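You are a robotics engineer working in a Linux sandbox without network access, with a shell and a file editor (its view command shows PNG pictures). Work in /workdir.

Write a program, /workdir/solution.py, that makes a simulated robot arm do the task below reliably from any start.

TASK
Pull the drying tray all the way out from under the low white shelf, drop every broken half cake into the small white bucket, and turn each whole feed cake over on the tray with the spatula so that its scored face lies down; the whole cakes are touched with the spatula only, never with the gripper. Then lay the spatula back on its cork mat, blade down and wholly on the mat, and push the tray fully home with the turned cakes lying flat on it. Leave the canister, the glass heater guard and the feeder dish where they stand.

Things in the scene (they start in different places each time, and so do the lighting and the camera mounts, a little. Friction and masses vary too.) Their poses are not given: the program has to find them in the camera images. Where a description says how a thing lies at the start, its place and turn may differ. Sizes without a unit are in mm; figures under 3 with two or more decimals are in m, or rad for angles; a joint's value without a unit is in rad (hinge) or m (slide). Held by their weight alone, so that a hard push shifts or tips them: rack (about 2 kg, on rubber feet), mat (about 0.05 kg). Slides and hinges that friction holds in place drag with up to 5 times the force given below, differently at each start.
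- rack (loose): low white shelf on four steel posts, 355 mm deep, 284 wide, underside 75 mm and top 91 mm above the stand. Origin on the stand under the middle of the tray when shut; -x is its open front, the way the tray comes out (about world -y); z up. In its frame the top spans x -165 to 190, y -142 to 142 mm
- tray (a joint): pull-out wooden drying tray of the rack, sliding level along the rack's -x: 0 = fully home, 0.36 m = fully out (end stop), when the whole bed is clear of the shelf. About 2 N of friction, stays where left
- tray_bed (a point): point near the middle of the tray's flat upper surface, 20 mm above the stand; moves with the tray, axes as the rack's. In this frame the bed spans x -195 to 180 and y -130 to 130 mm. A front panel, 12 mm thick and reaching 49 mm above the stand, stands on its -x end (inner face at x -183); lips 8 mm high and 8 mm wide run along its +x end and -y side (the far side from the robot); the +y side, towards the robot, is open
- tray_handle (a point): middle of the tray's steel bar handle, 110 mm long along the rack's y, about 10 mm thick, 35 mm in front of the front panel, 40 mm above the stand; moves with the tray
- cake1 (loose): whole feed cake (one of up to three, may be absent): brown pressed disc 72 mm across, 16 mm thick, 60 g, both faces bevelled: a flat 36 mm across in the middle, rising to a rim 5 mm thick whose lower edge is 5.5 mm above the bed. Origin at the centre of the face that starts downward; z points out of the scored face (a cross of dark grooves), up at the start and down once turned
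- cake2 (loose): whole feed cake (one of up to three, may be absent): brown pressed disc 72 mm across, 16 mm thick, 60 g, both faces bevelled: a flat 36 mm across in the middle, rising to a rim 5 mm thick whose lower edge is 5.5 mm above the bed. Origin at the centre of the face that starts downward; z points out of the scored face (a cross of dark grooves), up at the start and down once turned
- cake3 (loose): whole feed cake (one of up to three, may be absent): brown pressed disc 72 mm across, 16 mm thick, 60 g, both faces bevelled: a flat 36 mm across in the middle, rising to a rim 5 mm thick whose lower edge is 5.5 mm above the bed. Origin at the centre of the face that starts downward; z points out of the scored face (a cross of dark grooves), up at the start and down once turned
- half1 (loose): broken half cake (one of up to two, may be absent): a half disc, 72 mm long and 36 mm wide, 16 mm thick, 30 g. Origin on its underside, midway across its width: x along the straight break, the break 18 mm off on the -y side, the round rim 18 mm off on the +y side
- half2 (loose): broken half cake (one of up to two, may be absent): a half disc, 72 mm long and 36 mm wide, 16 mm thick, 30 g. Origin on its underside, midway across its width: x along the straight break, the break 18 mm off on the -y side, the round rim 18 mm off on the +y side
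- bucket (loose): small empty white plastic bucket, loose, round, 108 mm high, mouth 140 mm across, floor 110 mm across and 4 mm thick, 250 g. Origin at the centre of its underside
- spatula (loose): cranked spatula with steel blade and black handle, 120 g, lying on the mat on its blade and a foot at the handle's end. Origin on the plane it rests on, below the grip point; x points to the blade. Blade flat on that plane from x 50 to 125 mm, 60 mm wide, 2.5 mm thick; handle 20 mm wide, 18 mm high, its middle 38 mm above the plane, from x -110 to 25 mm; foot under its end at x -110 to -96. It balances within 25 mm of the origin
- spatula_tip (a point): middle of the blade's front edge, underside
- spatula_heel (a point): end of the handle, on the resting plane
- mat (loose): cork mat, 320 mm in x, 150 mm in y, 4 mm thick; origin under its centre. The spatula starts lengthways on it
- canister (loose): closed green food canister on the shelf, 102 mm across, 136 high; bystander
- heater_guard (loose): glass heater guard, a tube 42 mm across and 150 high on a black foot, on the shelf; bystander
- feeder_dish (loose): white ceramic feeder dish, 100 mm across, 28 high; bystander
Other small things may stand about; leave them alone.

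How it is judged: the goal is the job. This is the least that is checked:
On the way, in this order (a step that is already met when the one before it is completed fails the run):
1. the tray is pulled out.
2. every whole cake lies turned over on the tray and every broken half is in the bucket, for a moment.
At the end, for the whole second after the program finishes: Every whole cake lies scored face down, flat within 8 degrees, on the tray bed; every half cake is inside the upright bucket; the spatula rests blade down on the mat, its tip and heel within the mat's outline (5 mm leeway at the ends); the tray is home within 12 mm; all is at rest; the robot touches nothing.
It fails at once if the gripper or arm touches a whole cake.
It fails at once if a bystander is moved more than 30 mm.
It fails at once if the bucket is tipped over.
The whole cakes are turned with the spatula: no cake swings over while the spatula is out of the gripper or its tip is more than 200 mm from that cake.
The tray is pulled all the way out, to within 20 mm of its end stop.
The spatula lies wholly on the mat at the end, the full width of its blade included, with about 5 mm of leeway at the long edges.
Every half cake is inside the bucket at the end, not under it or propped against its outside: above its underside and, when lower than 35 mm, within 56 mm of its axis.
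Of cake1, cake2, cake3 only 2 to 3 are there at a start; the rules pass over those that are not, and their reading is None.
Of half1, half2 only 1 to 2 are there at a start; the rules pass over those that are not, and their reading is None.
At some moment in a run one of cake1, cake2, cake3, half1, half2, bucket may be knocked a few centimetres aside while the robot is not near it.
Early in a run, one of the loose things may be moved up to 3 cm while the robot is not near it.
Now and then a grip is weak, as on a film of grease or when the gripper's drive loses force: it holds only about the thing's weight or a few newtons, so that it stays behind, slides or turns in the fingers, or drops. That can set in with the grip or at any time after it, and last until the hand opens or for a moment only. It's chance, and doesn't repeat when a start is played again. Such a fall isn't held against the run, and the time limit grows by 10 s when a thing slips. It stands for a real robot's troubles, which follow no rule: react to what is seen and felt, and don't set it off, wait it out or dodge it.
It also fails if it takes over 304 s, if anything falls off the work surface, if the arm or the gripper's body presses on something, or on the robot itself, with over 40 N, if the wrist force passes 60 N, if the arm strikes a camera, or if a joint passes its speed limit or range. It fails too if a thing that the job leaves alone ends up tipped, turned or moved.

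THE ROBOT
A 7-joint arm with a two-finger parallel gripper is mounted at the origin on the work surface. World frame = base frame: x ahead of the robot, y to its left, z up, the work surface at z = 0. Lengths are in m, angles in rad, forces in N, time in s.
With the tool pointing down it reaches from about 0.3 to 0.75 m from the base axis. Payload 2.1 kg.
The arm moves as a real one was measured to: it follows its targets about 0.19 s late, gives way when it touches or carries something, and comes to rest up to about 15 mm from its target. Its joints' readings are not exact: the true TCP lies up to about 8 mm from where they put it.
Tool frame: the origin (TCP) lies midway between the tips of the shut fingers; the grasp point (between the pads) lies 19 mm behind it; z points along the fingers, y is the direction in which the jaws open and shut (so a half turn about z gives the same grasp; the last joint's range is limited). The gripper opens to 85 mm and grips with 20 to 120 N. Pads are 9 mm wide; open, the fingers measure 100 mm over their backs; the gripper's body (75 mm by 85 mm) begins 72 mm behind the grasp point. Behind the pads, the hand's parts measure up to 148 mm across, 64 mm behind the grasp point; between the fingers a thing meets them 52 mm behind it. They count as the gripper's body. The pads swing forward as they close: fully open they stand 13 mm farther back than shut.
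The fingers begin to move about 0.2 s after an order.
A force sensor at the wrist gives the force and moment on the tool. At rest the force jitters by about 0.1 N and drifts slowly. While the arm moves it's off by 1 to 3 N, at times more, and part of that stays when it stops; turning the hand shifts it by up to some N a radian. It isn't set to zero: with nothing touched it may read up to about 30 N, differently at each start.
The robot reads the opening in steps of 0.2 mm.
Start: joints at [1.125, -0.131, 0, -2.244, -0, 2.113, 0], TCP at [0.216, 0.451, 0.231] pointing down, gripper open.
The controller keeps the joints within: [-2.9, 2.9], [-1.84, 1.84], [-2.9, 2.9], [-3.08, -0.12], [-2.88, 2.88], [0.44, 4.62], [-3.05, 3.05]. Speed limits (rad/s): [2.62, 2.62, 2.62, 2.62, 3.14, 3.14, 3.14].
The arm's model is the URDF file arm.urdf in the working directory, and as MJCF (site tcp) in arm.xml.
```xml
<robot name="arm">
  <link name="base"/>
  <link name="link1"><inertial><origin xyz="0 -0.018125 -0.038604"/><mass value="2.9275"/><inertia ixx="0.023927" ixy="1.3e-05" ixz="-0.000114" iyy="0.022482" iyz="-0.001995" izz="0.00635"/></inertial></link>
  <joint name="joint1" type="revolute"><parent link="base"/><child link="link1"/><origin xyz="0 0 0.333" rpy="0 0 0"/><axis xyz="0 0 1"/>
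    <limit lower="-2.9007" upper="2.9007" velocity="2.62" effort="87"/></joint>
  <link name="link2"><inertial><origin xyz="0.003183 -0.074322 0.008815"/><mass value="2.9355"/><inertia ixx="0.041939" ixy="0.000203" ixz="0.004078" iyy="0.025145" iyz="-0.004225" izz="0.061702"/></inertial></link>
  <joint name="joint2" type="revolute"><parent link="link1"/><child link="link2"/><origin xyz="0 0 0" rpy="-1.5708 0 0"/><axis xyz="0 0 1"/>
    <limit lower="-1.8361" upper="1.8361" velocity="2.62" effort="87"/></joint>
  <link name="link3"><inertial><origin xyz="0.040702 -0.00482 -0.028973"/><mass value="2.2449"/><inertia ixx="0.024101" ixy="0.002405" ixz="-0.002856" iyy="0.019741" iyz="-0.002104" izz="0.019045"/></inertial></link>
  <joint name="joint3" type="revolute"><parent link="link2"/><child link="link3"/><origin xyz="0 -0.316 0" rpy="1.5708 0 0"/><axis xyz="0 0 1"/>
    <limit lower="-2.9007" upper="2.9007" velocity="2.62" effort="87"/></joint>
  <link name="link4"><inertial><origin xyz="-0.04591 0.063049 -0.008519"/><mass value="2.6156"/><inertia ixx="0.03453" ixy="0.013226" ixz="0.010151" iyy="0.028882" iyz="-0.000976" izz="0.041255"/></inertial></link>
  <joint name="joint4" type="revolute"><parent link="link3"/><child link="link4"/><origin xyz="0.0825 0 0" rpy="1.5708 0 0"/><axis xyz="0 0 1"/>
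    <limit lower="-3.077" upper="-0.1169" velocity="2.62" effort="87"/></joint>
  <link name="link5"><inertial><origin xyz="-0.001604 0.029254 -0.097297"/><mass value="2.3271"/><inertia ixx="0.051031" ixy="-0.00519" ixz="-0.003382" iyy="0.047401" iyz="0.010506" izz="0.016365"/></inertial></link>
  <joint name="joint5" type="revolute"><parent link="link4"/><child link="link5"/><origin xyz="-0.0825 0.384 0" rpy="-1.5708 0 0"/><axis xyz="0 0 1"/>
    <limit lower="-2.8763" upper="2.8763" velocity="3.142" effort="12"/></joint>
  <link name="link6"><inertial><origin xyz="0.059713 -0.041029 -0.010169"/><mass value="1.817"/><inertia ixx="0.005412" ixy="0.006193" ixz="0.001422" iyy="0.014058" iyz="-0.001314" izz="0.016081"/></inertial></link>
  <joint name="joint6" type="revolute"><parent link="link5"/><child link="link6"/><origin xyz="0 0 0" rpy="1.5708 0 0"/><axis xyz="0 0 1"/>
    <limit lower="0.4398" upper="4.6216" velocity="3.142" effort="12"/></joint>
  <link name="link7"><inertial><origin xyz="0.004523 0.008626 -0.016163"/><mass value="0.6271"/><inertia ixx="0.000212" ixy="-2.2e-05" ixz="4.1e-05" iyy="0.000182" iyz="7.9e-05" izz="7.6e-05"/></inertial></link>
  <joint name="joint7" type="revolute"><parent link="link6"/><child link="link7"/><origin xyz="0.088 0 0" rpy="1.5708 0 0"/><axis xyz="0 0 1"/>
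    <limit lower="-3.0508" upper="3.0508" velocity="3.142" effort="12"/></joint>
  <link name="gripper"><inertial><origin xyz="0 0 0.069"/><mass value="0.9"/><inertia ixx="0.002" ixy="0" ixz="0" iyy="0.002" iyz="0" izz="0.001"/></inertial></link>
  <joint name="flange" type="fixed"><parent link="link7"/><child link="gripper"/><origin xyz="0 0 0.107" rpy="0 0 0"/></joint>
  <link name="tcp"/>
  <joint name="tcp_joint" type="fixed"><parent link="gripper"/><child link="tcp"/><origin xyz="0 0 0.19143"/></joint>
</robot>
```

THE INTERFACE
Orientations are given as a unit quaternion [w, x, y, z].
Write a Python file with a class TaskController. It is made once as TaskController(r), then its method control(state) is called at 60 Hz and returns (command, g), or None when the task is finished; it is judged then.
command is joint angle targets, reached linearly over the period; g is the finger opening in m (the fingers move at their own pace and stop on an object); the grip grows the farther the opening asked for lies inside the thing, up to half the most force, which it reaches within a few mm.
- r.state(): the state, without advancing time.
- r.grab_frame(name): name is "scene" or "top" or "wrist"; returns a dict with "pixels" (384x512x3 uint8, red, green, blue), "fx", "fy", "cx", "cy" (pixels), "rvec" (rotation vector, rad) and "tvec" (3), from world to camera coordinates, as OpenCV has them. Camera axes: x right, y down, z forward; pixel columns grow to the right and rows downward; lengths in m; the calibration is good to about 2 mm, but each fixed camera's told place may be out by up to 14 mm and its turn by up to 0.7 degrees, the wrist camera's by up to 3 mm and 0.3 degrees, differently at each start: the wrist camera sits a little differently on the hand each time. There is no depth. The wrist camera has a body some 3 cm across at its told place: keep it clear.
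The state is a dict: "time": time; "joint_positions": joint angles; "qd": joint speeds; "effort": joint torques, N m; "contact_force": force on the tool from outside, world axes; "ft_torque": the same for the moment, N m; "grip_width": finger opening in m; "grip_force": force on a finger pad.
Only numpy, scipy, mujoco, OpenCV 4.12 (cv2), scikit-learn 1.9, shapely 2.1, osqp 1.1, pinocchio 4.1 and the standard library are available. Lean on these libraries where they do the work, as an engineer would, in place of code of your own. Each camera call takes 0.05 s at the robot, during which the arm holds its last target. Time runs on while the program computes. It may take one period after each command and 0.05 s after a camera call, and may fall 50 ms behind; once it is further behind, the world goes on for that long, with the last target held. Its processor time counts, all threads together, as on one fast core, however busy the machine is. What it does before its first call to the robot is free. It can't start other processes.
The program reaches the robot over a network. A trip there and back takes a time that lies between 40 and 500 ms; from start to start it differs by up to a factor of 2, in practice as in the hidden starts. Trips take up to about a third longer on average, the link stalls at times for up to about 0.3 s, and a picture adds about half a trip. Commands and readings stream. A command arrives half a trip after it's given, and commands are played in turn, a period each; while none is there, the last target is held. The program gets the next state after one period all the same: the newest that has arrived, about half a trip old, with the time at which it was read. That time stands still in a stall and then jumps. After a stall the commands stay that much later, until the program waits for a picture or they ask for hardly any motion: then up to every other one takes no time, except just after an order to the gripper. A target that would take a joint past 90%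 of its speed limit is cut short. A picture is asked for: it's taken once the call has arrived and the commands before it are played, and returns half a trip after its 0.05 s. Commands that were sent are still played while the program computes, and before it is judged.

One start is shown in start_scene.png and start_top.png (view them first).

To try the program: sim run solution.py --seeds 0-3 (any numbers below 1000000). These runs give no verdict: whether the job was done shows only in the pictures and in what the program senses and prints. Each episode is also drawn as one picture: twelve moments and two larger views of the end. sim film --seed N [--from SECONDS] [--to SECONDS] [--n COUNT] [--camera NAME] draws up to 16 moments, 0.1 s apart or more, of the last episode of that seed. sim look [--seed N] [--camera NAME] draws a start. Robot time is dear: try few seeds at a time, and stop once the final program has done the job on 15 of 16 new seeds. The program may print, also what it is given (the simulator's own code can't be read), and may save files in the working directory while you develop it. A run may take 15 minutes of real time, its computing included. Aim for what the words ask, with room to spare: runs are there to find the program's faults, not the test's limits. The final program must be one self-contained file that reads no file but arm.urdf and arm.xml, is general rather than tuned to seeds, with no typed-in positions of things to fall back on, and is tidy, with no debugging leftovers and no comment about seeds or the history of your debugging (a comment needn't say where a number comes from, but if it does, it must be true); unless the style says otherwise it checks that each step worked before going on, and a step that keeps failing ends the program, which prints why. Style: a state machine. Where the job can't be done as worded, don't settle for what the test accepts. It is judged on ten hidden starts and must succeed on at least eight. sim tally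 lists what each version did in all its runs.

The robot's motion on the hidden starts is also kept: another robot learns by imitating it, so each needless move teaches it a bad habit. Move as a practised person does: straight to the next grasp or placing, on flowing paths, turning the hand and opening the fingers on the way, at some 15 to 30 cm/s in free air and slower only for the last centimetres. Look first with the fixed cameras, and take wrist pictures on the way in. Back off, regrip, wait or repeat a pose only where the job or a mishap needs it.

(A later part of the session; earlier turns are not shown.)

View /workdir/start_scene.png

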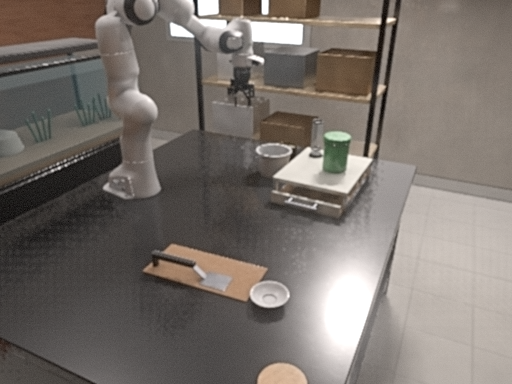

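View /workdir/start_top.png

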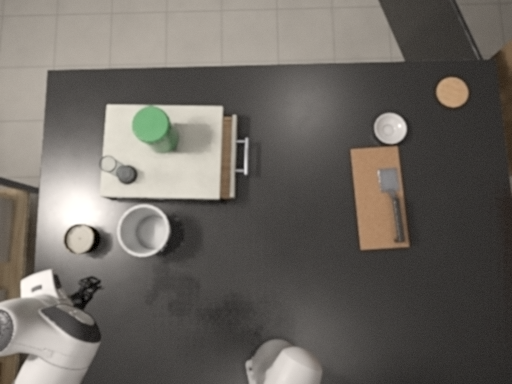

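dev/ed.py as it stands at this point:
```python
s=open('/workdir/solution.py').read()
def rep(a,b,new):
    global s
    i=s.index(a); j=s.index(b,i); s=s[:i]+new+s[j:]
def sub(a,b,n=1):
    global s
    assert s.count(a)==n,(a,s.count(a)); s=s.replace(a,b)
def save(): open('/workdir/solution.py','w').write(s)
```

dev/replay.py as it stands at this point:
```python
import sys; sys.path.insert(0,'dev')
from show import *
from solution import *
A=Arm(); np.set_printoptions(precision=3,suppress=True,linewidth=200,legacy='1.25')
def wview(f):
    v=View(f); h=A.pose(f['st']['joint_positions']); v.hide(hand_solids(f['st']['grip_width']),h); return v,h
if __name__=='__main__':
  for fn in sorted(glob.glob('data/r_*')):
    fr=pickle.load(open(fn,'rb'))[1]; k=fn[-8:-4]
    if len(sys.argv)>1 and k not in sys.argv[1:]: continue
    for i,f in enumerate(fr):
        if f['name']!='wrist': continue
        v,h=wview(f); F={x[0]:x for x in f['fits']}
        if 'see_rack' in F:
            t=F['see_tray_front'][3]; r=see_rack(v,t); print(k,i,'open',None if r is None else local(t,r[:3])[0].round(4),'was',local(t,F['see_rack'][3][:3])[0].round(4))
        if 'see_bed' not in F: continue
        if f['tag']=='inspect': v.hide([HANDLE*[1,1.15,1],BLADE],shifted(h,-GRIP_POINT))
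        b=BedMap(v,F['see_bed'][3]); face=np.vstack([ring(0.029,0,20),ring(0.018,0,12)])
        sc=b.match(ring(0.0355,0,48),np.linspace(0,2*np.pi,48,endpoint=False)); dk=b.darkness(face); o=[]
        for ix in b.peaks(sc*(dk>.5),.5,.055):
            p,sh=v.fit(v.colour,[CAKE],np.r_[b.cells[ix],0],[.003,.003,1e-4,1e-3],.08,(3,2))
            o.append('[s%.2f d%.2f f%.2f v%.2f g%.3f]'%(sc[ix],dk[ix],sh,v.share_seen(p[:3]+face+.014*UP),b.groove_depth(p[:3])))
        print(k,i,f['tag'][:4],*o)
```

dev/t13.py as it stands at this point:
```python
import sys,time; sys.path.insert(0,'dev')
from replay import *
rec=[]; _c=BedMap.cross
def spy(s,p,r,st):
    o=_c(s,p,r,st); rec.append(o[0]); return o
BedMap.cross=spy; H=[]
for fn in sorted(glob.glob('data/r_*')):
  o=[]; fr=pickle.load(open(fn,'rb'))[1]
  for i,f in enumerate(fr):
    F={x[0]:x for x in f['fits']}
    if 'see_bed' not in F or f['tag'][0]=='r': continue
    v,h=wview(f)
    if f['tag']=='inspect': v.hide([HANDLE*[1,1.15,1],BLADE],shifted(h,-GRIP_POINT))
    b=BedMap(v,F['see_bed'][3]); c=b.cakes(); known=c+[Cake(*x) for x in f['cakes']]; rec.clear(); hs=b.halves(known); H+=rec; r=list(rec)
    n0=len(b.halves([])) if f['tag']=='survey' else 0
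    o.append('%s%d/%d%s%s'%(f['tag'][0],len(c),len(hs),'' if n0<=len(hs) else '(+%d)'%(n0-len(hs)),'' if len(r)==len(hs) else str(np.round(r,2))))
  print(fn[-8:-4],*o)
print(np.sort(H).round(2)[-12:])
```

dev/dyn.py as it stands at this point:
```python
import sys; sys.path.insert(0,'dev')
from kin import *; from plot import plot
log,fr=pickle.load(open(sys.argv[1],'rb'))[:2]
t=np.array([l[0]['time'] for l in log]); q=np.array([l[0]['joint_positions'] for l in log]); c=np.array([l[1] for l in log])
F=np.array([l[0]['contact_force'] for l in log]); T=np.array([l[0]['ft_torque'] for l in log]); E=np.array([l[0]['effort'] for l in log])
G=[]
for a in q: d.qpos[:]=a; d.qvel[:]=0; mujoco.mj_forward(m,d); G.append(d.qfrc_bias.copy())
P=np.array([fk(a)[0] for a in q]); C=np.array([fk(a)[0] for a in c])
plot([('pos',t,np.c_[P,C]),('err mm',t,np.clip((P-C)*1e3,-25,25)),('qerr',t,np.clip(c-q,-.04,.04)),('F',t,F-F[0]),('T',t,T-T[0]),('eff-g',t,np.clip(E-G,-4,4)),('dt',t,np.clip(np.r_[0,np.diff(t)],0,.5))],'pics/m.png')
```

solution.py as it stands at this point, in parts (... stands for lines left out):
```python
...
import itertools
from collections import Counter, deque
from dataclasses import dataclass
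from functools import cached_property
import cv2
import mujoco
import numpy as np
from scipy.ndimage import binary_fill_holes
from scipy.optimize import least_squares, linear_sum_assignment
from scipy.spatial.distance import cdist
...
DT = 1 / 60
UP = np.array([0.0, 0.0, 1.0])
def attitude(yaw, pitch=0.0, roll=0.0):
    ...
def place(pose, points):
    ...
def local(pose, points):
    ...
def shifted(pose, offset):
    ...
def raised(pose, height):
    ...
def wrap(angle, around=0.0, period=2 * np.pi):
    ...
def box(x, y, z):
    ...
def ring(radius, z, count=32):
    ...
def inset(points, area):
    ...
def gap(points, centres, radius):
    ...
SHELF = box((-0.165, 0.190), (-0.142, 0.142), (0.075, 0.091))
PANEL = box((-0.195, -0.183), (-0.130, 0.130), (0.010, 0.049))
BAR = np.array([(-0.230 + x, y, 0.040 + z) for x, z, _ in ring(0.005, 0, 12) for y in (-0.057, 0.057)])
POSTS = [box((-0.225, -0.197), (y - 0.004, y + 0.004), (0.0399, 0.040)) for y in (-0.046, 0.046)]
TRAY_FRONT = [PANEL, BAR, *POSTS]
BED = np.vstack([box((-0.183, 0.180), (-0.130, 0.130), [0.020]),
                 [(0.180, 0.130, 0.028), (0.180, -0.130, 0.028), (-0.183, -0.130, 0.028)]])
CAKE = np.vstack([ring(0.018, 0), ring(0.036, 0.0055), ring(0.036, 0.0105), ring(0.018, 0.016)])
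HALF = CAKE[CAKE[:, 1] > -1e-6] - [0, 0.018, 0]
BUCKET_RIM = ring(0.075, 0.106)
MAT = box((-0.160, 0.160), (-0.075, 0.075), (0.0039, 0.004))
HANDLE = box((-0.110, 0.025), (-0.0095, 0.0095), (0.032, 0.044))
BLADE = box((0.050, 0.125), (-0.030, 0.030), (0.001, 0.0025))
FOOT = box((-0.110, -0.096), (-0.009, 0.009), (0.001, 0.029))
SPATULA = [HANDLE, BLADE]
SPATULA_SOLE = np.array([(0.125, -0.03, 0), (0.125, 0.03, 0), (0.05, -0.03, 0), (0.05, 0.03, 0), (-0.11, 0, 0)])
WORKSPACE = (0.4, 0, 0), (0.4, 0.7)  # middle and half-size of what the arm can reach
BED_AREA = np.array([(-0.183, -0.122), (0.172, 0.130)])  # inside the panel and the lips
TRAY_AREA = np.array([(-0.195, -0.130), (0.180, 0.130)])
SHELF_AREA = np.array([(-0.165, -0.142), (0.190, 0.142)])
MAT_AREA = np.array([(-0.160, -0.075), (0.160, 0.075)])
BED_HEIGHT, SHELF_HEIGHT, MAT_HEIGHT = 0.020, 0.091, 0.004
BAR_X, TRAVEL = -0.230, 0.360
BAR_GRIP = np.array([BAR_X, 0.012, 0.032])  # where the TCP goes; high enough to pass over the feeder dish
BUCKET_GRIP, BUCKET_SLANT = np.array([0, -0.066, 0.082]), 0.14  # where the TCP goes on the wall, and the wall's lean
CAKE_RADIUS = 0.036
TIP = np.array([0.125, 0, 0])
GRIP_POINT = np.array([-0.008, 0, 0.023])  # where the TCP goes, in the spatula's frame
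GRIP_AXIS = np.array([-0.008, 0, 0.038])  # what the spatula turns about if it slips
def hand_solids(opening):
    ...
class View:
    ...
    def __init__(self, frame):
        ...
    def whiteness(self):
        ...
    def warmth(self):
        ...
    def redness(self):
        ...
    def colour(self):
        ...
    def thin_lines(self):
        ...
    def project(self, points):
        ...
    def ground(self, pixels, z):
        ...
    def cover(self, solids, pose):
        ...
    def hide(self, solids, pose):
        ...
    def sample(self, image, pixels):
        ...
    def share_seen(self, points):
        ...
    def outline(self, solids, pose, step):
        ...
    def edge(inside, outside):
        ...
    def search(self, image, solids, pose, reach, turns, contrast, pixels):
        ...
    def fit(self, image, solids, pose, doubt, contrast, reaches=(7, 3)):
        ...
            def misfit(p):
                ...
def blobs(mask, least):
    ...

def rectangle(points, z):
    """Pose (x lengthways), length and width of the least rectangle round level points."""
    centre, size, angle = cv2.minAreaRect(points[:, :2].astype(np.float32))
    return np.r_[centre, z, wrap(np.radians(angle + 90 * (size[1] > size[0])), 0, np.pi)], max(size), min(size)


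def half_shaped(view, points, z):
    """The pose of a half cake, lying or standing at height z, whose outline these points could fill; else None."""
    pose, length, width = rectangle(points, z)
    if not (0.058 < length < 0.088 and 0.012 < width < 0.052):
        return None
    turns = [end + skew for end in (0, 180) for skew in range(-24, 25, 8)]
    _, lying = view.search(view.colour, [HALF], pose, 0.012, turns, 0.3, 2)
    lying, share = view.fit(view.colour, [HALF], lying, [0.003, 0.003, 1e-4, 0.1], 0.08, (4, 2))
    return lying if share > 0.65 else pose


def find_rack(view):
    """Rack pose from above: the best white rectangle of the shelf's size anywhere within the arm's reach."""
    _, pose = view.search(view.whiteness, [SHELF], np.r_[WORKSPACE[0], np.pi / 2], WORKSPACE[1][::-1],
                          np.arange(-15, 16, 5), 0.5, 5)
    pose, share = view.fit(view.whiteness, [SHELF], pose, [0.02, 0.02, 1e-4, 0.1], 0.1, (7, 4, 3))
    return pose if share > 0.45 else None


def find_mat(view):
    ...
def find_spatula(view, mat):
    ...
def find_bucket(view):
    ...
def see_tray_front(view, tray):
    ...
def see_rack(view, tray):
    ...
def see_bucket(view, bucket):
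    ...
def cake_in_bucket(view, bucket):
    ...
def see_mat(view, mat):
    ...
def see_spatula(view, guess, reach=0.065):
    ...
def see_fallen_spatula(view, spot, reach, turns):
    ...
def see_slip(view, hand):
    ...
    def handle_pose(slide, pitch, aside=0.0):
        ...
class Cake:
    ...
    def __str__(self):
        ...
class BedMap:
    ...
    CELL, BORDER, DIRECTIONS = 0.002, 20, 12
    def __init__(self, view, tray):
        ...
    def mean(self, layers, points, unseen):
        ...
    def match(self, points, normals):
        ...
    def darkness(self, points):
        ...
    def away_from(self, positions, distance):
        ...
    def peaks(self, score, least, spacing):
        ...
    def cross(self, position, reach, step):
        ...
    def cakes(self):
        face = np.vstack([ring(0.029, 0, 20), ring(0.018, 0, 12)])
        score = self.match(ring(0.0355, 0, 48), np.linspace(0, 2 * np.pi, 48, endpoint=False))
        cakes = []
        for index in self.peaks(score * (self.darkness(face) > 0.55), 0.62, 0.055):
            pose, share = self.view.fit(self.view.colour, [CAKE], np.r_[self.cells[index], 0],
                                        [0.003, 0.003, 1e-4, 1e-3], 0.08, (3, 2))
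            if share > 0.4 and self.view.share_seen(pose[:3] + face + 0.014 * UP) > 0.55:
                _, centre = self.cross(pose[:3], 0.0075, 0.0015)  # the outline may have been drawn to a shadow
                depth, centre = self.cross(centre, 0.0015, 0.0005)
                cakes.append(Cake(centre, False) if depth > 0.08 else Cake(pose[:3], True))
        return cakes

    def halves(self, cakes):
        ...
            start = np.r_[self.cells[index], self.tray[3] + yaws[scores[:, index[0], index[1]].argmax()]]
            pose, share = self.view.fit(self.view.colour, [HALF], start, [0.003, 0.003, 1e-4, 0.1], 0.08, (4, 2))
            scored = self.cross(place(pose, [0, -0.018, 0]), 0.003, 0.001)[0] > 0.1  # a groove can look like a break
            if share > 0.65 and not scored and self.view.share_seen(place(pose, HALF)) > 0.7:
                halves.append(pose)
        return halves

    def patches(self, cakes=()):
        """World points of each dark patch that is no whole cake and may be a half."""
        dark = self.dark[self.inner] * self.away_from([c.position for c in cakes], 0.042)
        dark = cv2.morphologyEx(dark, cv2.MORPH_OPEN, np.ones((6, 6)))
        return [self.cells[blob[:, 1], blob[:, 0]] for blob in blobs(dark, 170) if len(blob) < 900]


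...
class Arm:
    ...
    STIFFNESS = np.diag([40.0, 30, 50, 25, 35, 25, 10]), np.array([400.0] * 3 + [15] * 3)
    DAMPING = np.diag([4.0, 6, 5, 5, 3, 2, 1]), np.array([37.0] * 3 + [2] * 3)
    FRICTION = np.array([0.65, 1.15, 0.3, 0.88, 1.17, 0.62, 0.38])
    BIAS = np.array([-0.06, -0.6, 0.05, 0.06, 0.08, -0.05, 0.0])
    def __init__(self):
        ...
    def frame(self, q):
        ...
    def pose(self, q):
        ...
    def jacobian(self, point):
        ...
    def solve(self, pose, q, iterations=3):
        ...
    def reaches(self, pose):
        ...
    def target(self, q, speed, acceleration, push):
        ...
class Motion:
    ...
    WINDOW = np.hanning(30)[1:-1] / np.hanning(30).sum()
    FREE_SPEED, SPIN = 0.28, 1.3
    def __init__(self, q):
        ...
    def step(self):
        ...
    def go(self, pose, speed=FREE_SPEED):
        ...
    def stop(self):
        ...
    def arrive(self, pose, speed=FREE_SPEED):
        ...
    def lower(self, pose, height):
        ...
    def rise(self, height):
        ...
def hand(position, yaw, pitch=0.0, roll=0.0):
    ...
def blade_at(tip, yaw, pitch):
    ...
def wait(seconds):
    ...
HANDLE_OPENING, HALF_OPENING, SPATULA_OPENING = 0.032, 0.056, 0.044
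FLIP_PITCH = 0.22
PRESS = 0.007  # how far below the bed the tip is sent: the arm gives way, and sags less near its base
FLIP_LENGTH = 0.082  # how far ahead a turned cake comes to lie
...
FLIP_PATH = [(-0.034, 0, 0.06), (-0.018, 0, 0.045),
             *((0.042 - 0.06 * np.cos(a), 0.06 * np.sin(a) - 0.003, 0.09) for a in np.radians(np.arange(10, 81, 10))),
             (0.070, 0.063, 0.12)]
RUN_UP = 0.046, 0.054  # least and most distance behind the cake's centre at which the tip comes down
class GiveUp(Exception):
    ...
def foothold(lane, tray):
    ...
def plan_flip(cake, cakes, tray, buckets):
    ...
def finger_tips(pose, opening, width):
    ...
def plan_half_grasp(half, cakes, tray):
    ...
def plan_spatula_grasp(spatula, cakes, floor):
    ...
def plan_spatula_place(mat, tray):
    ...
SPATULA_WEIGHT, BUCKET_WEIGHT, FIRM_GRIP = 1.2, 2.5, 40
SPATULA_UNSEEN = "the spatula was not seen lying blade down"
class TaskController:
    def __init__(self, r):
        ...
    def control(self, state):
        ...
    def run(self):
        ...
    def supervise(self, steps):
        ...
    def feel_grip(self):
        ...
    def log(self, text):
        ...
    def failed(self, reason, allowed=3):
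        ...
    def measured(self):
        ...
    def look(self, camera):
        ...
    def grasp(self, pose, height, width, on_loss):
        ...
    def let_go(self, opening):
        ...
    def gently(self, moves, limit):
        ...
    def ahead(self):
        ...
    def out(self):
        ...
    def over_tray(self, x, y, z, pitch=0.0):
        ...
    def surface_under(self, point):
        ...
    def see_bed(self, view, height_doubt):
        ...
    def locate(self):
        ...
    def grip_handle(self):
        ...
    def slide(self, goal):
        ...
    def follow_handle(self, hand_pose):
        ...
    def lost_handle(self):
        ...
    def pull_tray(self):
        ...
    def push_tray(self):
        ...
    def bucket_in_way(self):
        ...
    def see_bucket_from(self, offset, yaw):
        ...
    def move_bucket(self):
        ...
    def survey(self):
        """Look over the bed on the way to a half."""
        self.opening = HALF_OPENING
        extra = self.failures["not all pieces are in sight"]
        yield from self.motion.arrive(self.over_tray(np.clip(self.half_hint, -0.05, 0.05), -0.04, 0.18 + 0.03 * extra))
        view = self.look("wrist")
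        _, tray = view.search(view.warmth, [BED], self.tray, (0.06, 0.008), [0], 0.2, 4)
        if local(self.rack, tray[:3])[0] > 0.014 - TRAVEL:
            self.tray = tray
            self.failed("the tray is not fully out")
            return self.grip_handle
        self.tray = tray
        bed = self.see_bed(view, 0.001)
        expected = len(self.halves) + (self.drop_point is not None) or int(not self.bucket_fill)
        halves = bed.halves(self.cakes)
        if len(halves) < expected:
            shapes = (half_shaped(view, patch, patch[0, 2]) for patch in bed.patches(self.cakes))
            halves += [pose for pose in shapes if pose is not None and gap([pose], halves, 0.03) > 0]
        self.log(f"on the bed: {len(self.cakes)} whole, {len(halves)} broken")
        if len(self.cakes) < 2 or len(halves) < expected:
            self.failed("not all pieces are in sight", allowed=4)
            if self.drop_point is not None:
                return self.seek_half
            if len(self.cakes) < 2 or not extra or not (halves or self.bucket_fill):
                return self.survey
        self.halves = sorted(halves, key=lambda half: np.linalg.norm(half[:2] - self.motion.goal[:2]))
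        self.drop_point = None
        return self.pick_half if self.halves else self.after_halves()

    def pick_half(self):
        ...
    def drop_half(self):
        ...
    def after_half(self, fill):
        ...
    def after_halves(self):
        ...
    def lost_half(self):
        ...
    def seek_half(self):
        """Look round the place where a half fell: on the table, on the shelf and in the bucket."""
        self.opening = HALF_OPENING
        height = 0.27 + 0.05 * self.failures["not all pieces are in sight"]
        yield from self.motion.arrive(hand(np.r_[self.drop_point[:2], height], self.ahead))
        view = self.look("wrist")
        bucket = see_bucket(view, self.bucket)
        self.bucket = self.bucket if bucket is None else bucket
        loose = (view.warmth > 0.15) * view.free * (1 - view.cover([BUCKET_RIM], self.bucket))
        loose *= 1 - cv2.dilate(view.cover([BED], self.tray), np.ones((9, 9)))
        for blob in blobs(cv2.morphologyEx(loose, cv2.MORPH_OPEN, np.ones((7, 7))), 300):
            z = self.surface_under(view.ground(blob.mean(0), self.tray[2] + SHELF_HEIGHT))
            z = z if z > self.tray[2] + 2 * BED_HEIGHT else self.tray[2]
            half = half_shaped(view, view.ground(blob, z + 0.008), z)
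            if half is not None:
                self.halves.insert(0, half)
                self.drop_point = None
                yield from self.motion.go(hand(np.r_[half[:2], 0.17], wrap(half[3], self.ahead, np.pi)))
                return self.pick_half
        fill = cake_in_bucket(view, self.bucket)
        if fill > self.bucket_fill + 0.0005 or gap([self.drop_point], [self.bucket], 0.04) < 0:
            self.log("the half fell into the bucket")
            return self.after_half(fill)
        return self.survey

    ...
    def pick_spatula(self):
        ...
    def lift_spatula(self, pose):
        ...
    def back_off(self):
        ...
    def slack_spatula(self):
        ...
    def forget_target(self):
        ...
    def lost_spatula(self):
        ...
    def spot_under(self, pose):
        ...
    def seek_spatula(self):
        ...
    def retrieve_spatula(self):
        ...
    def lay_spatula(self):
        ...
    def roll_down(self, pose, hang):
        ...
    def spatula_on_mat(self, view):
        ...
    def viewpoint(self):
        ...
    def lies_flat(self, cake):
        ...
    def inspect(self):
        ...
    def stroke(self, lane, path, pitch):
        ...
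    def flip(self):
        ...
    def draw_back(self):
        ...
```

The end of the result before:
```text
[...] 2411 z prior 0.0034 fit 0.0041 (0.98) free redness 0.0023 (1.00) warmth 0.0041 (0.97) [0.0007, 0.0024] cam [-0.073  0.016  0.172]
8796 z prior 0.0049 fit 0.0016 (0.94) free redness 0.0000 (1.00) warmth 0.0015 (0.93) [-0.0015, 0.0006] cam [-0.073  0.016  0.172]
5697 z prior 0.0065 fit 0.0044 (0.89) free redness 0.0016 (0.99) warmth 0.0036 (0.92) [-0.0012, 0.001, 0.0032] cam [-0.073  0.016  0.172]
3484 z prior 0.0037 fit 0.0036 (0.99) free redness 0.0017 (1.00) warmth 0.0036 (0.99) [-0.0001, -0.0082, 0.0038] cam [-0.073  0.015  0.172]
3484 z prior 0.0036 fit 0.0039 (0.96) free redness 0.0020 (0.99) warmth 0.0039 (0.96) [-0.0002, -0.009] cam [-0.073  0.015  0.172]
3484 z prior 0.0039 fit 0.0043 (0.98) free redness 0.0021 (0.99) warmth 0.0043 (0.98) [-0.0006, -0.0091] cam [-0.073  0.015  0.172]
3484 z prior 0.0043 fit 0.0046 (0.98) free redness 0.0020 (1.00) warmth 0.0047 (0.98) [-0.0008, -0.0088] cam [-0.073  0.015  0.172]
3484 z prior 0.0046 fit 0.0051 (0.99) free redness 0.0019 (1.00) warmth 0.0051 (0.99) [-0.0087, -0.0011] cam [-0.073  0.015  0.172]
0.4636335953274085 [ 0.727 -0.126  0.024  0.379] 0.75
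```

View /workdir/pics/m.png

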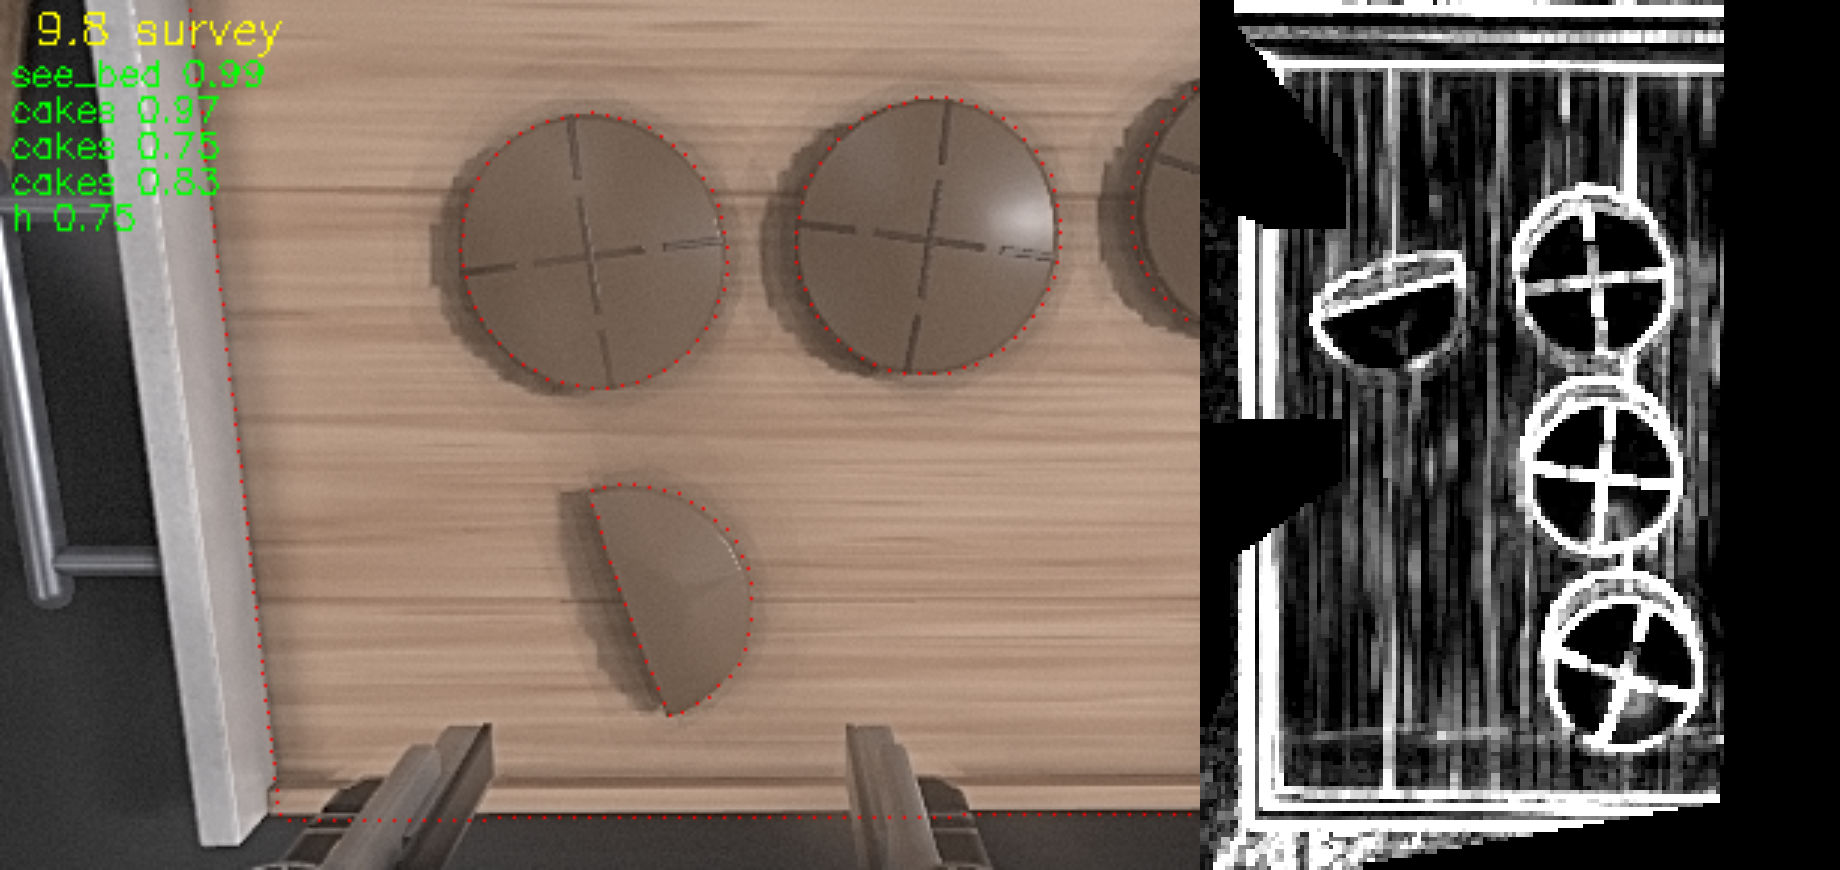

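```bash
cd /workdir && python - <<'E'
import sys; sys.path.insert(0,'dev')
from ed import *
rep("def half_shaped","def find_rack",'''def see_half(view, guess):
    """Pose of a half cake lying flat near `guess`, turned any way; or None."""
    _, pose = view.search(view.colour, [HALF], guess, 0.014, np.arange(0, 360, 8), 0.3, 2)
    pose, share = view.fit(view.colour, [HALF], pose, [0.003, 0.003, 1e-4, 0.1], 0.06, (4, 2))
    return pose if share > 0.62 else None


def half_shaped(points, z):
    """The rough pose of a half cake, lying or standing, whose outline these points could fill; else None."""
    pose, length, width = rectangle(points, z)
    return pose if 0.058 < length < 0.088 and 0.012 < width < 0.052 else None


''')
rep("        for index in self.peaks(score * (self.darkness(face)","    def patches",'''        for index in self.peaks(score * (self.darkness(face) > 0.55), 0.45, 0.055):
            pose, share = self.view.fit(self.view.colour, [CAKE], np.r_[self.cells[index], 0],
                                        [0.003, 0.003, 1e-4, 1e-3], 0.08, (3, 2))
            if self.view.share_seen(pose[:3] + face + 0.014 * UP) < 0.55:
                continue
            _, centre = self.cross(pose[:3], 0.0075, 0.0015)  # the outline may have been drawn to a shadow
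            depth, centre = self.cross(centre, 0.0015, 0.0005)
            if depth > 0.095:
                cakes.append(Cake(centre, False))
            elif depth < 0.04 and score[index] > 0.62 and share > 0.4:
                cakes.append(Cake(pose[:3], True))
        return cakes

    def halves(self, cakes):
        """Poses of the halves lying flat, found by their outlines or, where those are faint, as dark patches."""
        arc, flat = np.linspace(0.15, np.pi - 0.15, 14), np.linspace(-0.031, 0.031, 10)
        points = np.r_[np.c_[0.0355 * np.cos(arc), 0.0355 * np.sin(arc) - 0.018, 0 * arc], box(flat, [-0.0185], [0])]
        normals = np.r_[arc, np.full(len(flat), np.pi / 2)]
        yaws = np.linspace(0, 2 * np.pi, 36, endpoint=False)
        scores = np.array([self.match(points @ attitude(yaw).T, normals + yaw) for yaw in yaws])
        centres = [cake.position for cake in cakes]
        likely = (self.darkness(ring(0.011, 0, 12)) > 0.45) & self.away_from(centres, 0.040)
        found = []
        for index in self.peaks(scores.max(0) * likely, 0.72, 0.035):
            start = np.r_[self.cells[index], self.tray[3] + yaws[scores[:, index[0], index[1]].argmax()]]
            pose, share = self.view.fit(self.view.colour, [HALF], start, [0.003, 0.003, 1e-4, 0.1], 0.08, (4, 2))
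            if share > 0.65:
                found.append(pose)
        for patch in self.patches(cakes):
            if len(patch) > 350 and gap([patch.mean(0)], found, 0.03) > 0:
                found += [pose for pose in [see_half(self.view, np.r_[patch.mean(0), 0])] if pose is not None]
        return [pose for pose in found
                if gap([pose], centres, 0.038) > 0 and self.view.share_seen(place(pose, HALF)) > 0.7
                and self.cross(place(pose, [0, -0.018, 0]), 0.003, 0.001)[0] < 0.1]  # a groove can look like a break

''')
sub("if len(blob) < 900]","if len(blob) < 1200]")
sub("half_shaped(view, patch, patch[0, 2])","half_shaped(patch, patch[0, 2])")
sub('''            half = half_shaped(view, view.ground(blob, z + 0.008), z)
            if half is not None:
                self.halves.insert(0, half)
''','''            rough = half_shaped(view.ground(blob, z + 0.008), z)
            if rough is not None:
                half = see_half(view, rough)
                half = rough if half is None else half
                self.halves.insert(0, half)
''')
save()
E
sed -i 's/rec.clear(); hs=b.halves(known); H+=rec; r=list(rec)/rec.clear(); t0=time.process_time(); hs=b.halves(known); H.append(time.process_time()-t0); r=list(rec)/; s/^    n0=.*/    n0=0/; s/f\[.tag.\]\[0\],len(c),/f["tag"][0],len(c),/' dev/t13.py; sed -i "s/o.append('%s%d\/%d%s%s'%(f\[\"tag\"\]\[0\],len(c),/o.append('%s%s\/%d%s%s'%(f['tag'][0],''.join('ST'[x.turned] for x in sorted(c,key=lambda x:-x.position[1])),/" dev/t13.py; python dev/t13.py
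```

```text
5542 sSSS/1 sSSS/0 sSSS/0 sSSS/0
5564 sSSS/2 sSSS/1 iSSS/0 iTSS/0 iTTS/0 iTT/0
6147 sSS/2 sSS/1 iSS/0 iSS/0 iSS/0 iTS/0 iT/0
3283 sSSS/1 iSSS/0 iTSS/0 iTSS/0 iTSS/0 iTSS/0 iTSS/0 iTSS/0 iTSS/0 iTSS/0 iTSS/0 iTS/0 iTT/0
5542 sSSS/1 iSSS/0 iTSS/0 iTTS/0 iTT/0
3283 sSSS/1 iSSS/0 iTSS/0 iTSS/0 iTSS/0 iTTS/0 iTT/0
8219 sSS/2 sSS/2 sSS/1 iSS/0 iTS/0 iTT/0
6950 sSSS/2 sSSS/1 iSSS/0 iTSS/0 iTTS/0 iTT/0
7061
4825 sSSS/2 sSSS/1 iSS/1 iTSS/1 iTTS/0 sTTS/0 iTS/0 sTTS/0 iTS/0 sTTS/0 iTS/0
6935
6905 sSS/1 sSS/1 iSS/0
7061 sSSS/1
6905 sSS/1 iSS/0 iTS/0 iTT/0
6935 sSS/1 sSS/1 sSS/1 iSS/0 iTS/0
4825 sSSS/2 sSSS/1 sSSS/2 iSS/0 iTSS/1 iTS/0 iTT/0
6935 sSS/1 iSS/0 iTS/0 iTT/0
5934 sSS/1 iSS/0 iTS/0 iTS/0 iTT/0 iT/0
6235 sSSS/1 iSSS/0 iTSS/0 iTTS/0 iT/0 iTT/0
5590 sSS/2 sSS/2 sSS/2 iSS/0 iTS/0 iTS/0 iTT/0 iT/0
6939 sSS/1 iSS/1 iTS/0
3655 sSS/2 sSS/1 iSS/0 iTS/0
2411 sSS/2
6939 sSS/1 iSS/1 iTS/0 iT/0
4757 sSSS/2 sSSS/1 iSSS/0 iTSS/0 iTS/0 iTT/0
3655 sSS/2 sSS/1 iSS/0
5605 sSS/2 iSS/0 iTS/0 iTT/0
4944 sSSS/2 sSSS/1 iSSS/0 iTSS/0 iTTS/0 iTT/0
3655 sSS/2 sSS/1 iSS/0 iSS/0 iTS/0 iT/0
2411 sSS/2 iSS/0 iTS/0 iTS/0 iTS/0
6883 sSS/1 iSS/0 iTS/0 iT/0
2411 sSS/2 iSS/0 iTS/0 iTT/0
8796 sSS/2 sSS/1 sSS/1 iSS/0 iTS/0 iTT/0
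5697 sSSS/2 sSSS/1 sSSS/1 iSSS/1 sSSS/1 iSSS/1 iTSS/0 iTTS/1 iTT/1 sTTT/1 iTT/0
3484 sSSS/1 sSSS/1 sSSS/1 sSSS/1 sSSS/1
[0.12 0.12 0.12 0.12 0.12 0.12 0.13 0.14 0.14 0.15 0.16 0.18]
```

```bash
cd /workdir && cat > dev/t17.py <<'E'
import sys,time; sys.path.insert(0,'dev')
from replay import *
ims=[];T=[]
for fn in sorted(glob.glob('data/r_*'))[1:]:
  fr=pickle.load(open(fn,'rb'))[1]
  for i,f in enumerate(fr):
    F={x[0]:x for x in f['fits']}
    if 'see_bed' not in F or f['tag'][0]=='r': continue
    v,h=wview(f)
    if f['tag']=='inspect': v.hide([HANDLE*[1,1.15,1],BLADE],shifted(h,-GRIP_POINT))
    b=BedMap(v,F['see_bed'][3]); c=b.cakes()+[Cake(*x) for x in f['cakes']]
    old=[x[3] for x in f['fits'] if x[0]=='halves' and x[4]>.65]
    for p in b.patches(c):
        if len(p)<350: continue
        s,q=v.search(v.colour,[HALF],np.r_[p.mean(0),0],.014,np.arange(0,360,8),.3,2); q,sh=v.fit(v.colour,[HALF],q,[.003,.003,1e-4,.1],.06,(4,2))
        r=rectangle(p,0); ft=(len(p),r[1],r[2],s,sh,inset(local(b.tray,q[:3]),BED_AREA))
        if gap([p.mean(0)],old,.03)<0: T.append(ft); continue
        print(len(ims),fn[-8:-4],i,f['tag'][:3],np.round(ft,3))
        g=dict(f); g['fits']=[('',[HALF],0,q,sh)]; im=np.pad(draw(g),((80,80),(80,80),(0,0))); u=v.project(q[:3]).astype(int)+80; im=im[u[1]-75:u[1]+75,u[0]-75:u[0]+75].copy(); cv2.putText(im,str(len(ims)),(2,12),0,.5,(0,255,255)); ims.append(cv2.resize(im,(150,150)))
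print(np.percentile(T,[0,5,50,100],axis=0)); cv2.imwrite('pics/m.png',tile(ims,10))
E
python dev/t17.py
```

View /workdir/pics/m.png

```text
0 5564 10 ins [1160.       0.192    0.028    0.49     0.569    0.021]
1 5564 10 ins [649.      0.064   0.058   0.28    0.368   0.117]
2 5564 11 ins [384.      0.072   0.024   0.389   0.5     0.025]
3 6147 13 ins [405.      0.136   0.02    0.499   0.481   0.014]
4 3283 7 ins [1060.       0.126    0.034    0.474    0.574    0.022]
5 5542 3 sur [1009.       0.154    0.032    0.482    0.472    0.015]
6 5542 7 ins [670.      0.12    0.026   0.47    0.451   0.014]
7 5542 8 ins [749.      0.122   0.03    0.46    0.603   0.025]
8 3283 3 sur [1006.       0.126    0.052    0.463    0.549    0.028]
9 3283 3 sur [378.      0.062   0.028   0.48    0.467   0.023]
10 3283 7 ins [1044.       0.126    0.034    0.473    0.519    0.022]
11 8219 13 ins [387.      0.056   0.038   0.5     0.614   0.018]
12 6950 3 sur [1049.       0.136    0.048    0.486    0.569    0.024]
13 6950 6 sur [1013.       0.11     0.05     0.517    0.423    0.025]
14 6950 6 sur [687.      0.096   0.046   0.49    0.467   0.024]
15 6950 11 ins [952.      0.088   0.046   0.384   0.333   0.03 ]
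16 6950 12 ins [927.      0.081   0.07    0.334   0.414   0.111]
17 4825 3 sur [979.      0.184   0.024   0.475   0.456   0.016]
18 4825 5 sur [978.      0.184   0.024   0.525   0.561   0.014]
19 4825 12 ins [906.      0.184   0.022   0.514   0.643   0.014]
20 4825 12 ins [621.      0.069   0.051   0.395   0.391   0.03 ]
21 4825 13 ins [968.      0.196   0.026   0.504   0.583   0.016]
22 4825 13 ins [819.      0.086   0.052   0.471   0.656   0.025]
23 4825 15 sur [1016.       0.192    0.024    0.539    0.544    0.014]
24 4825 18 sur [1019.       0.192    0.024    0.531    0.579    0.014]
25 4825 21 sur [1031.       0.19     0.024    0.519    0.579    0.014]
26 6905 8 ins [904.      0.088   0.054   0.36    0.351   0.026]
27 7061 3 sur [1004.       0.216    0.02     0.503    0.421    0.015]
28 6905 9 ins [749.      0.062   0.058   0.266   0.241   0.054]
29 6935 3 sur [865.      0.078   0.052   0.637   0.827   0.071]
30 6935 3 sur [525.      0.198   0.012   0.486   0.474   0.016]
31 6935 4 sur [884.      0.076   0.056   0.66    0.962   0.073]
32 6935 4 sur [517.      0.198   0.012   0.45    0.559   0.024]
33 6935 5 sur [543.      0.2     0.012   0.477   0.6     0.023]
34 6935 11 ins [527.      0.056   0.052   0.343   0.456   0.072]
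35 6935 11 ins [387.      0.182   0.01    0.537   0.55    0.015]
36 4825 3 sur [987.      0.184   0.024   0.479   0.491   0.016]
37 4825 5 sur [973.      0.184   0.024   0.53    0.544   0.014]
38 4825 11 sur [997.      0.198   0.024   0.55    0.642   0.014]
39 4825 19 ins [920.      0.188   0.022   0.504   0.483   0.014]
40 4825 19 ins [550.      0.064   0.05    0.412   0.486   0.028]
41 4825 20 ins [918.      0.196   0.026   0.497   0.459   0.017]
42 4825 20 ins [851.      0.086   0.052   0.464   0.656   0.026]
43 6935 3 sur [542.      0.2     0.012   0.48    0.509   0.016]
44 6935 8 ins [422.      0.054   0.04    0.344   0.491   0.061]
45 6935 8 ins [419.      0.196   0.01    0.54    0.533   0.016]
46 5934 7 ins [1173.       0.188    0.026    0.451    0.491    0.014]
47 5934 11 ins [1147.       0.174    0.032    0.358    0.458    0.029]
48 6235 10 ins [904.      0.13    0.055   0.287   0.393   0.078]
49 5590 3 sur [796.      0.196   0.018   0.469   0.509   0.017]
50 5590 4 sur [790.      0.198   0.018   0.455   0.517   0.024]
51 5590 7 sur [732.      0.202   0.016   0.521   0.714   0.014]
52 5590 11 ins [750.      0.208   0.018   0.455   0.569   0.016]
53 6939 3 sur [1100.       0.216    0.022    0.543    0.618    0.014]
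54 6939 7 ins [916.      0.19    0.02    0.526   0.621   0.014]
55 6939 8 ins [1100.       0.226    0.022    0.513    0.536    0.017]
56 6939 8 ins [490.      0.12    0.022   0.475   0.587   0.027]
57 2411 3 sur [1146.       0.214    0.026    0.516    0.625    0.016]
58 6939 3 sur [1100.       0.216    0.022    0.556    0.6      0.014]
59 6939 7 ins [921.      0.19    0.02    0.54    0.69    0.014]
60 6939 8 ins [1100.       0.226    0.022    0.515    0.561    0.017]
61 4757 11 ins [1128.       0.134    0.034    0.358    0.403    0.021]
62 5605 3 sur [483.      0.196   0.01    0.548   0.78    0.024]
63 5605 7 ins [626.      0.07    0.058   0.305   0.475   0.068]
64 2411 5 sur [1154.       0.214    0.026    0.529    0.679    0.016]
65 2411 19 ins [1187.       0.224    0.022    0.486    0.527    0.012]
66 2411 19 ins [466.      0.046   0.046   0.397   0.477   0.024]
67 2411 19 ins [451.      0.126   0.044   0.452   0.47    0.024]
68 6883 7 ins [371.      0.08    0.025   0.274   0.479   0.113]
69 2411 5 sur [1154.       0.214    0.026    0.525    0.696    0.016]
70 2411 9 ins [588.      0.142   0.05    0.435   0.524   0.025]
71 2411 9 ins [481.      0.048   0.044   0.422   0.5     0.024]
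72 5697 14 ins [603.      0.074   0.048   0.472   0.843   0.089]
73 5697 16 ins [825.      0.108   0.054   0.337   0.534   0.112]
74 5697 16 ins [758.      0.075   0.058   0.677   0.778   0.088]
75 3484 3 sur [1125.       0.212    0.026    0.487    0.582    0.016]
76 3484 3 sur [887.      0.074   0.058   0.488   0.827   0.067]
77 3484 4 sur [1123.       0.214    0.026    0.495    0.49     0.016]
78 3484 4 sur [890.      0.074   0.058   0.4     0.917   0.067]
79 3484 5 sur [1186.       0.222    0.026    0.49     0.404    0.016]
80 3484 5 sur [879.      0.074   0.058   0.391   0.911   0.067]
81 3484 6 sur [882.      0.074   0.058   0.345   0.707   0.061]
82 3484 7 sur [866.      0.072   0.056   0.35    0.872   0.067]
[[ 501.       0.051    0.045    0.455    0.674    0.06 ]
 [ 602.       0.065    0.047    0.554    0.778    0.063]
 [ 864.       0.076    0.056    0.671    0.923    0.073]
 [1070.       0.086    0.07     0.845    0.98     0.104]]
```

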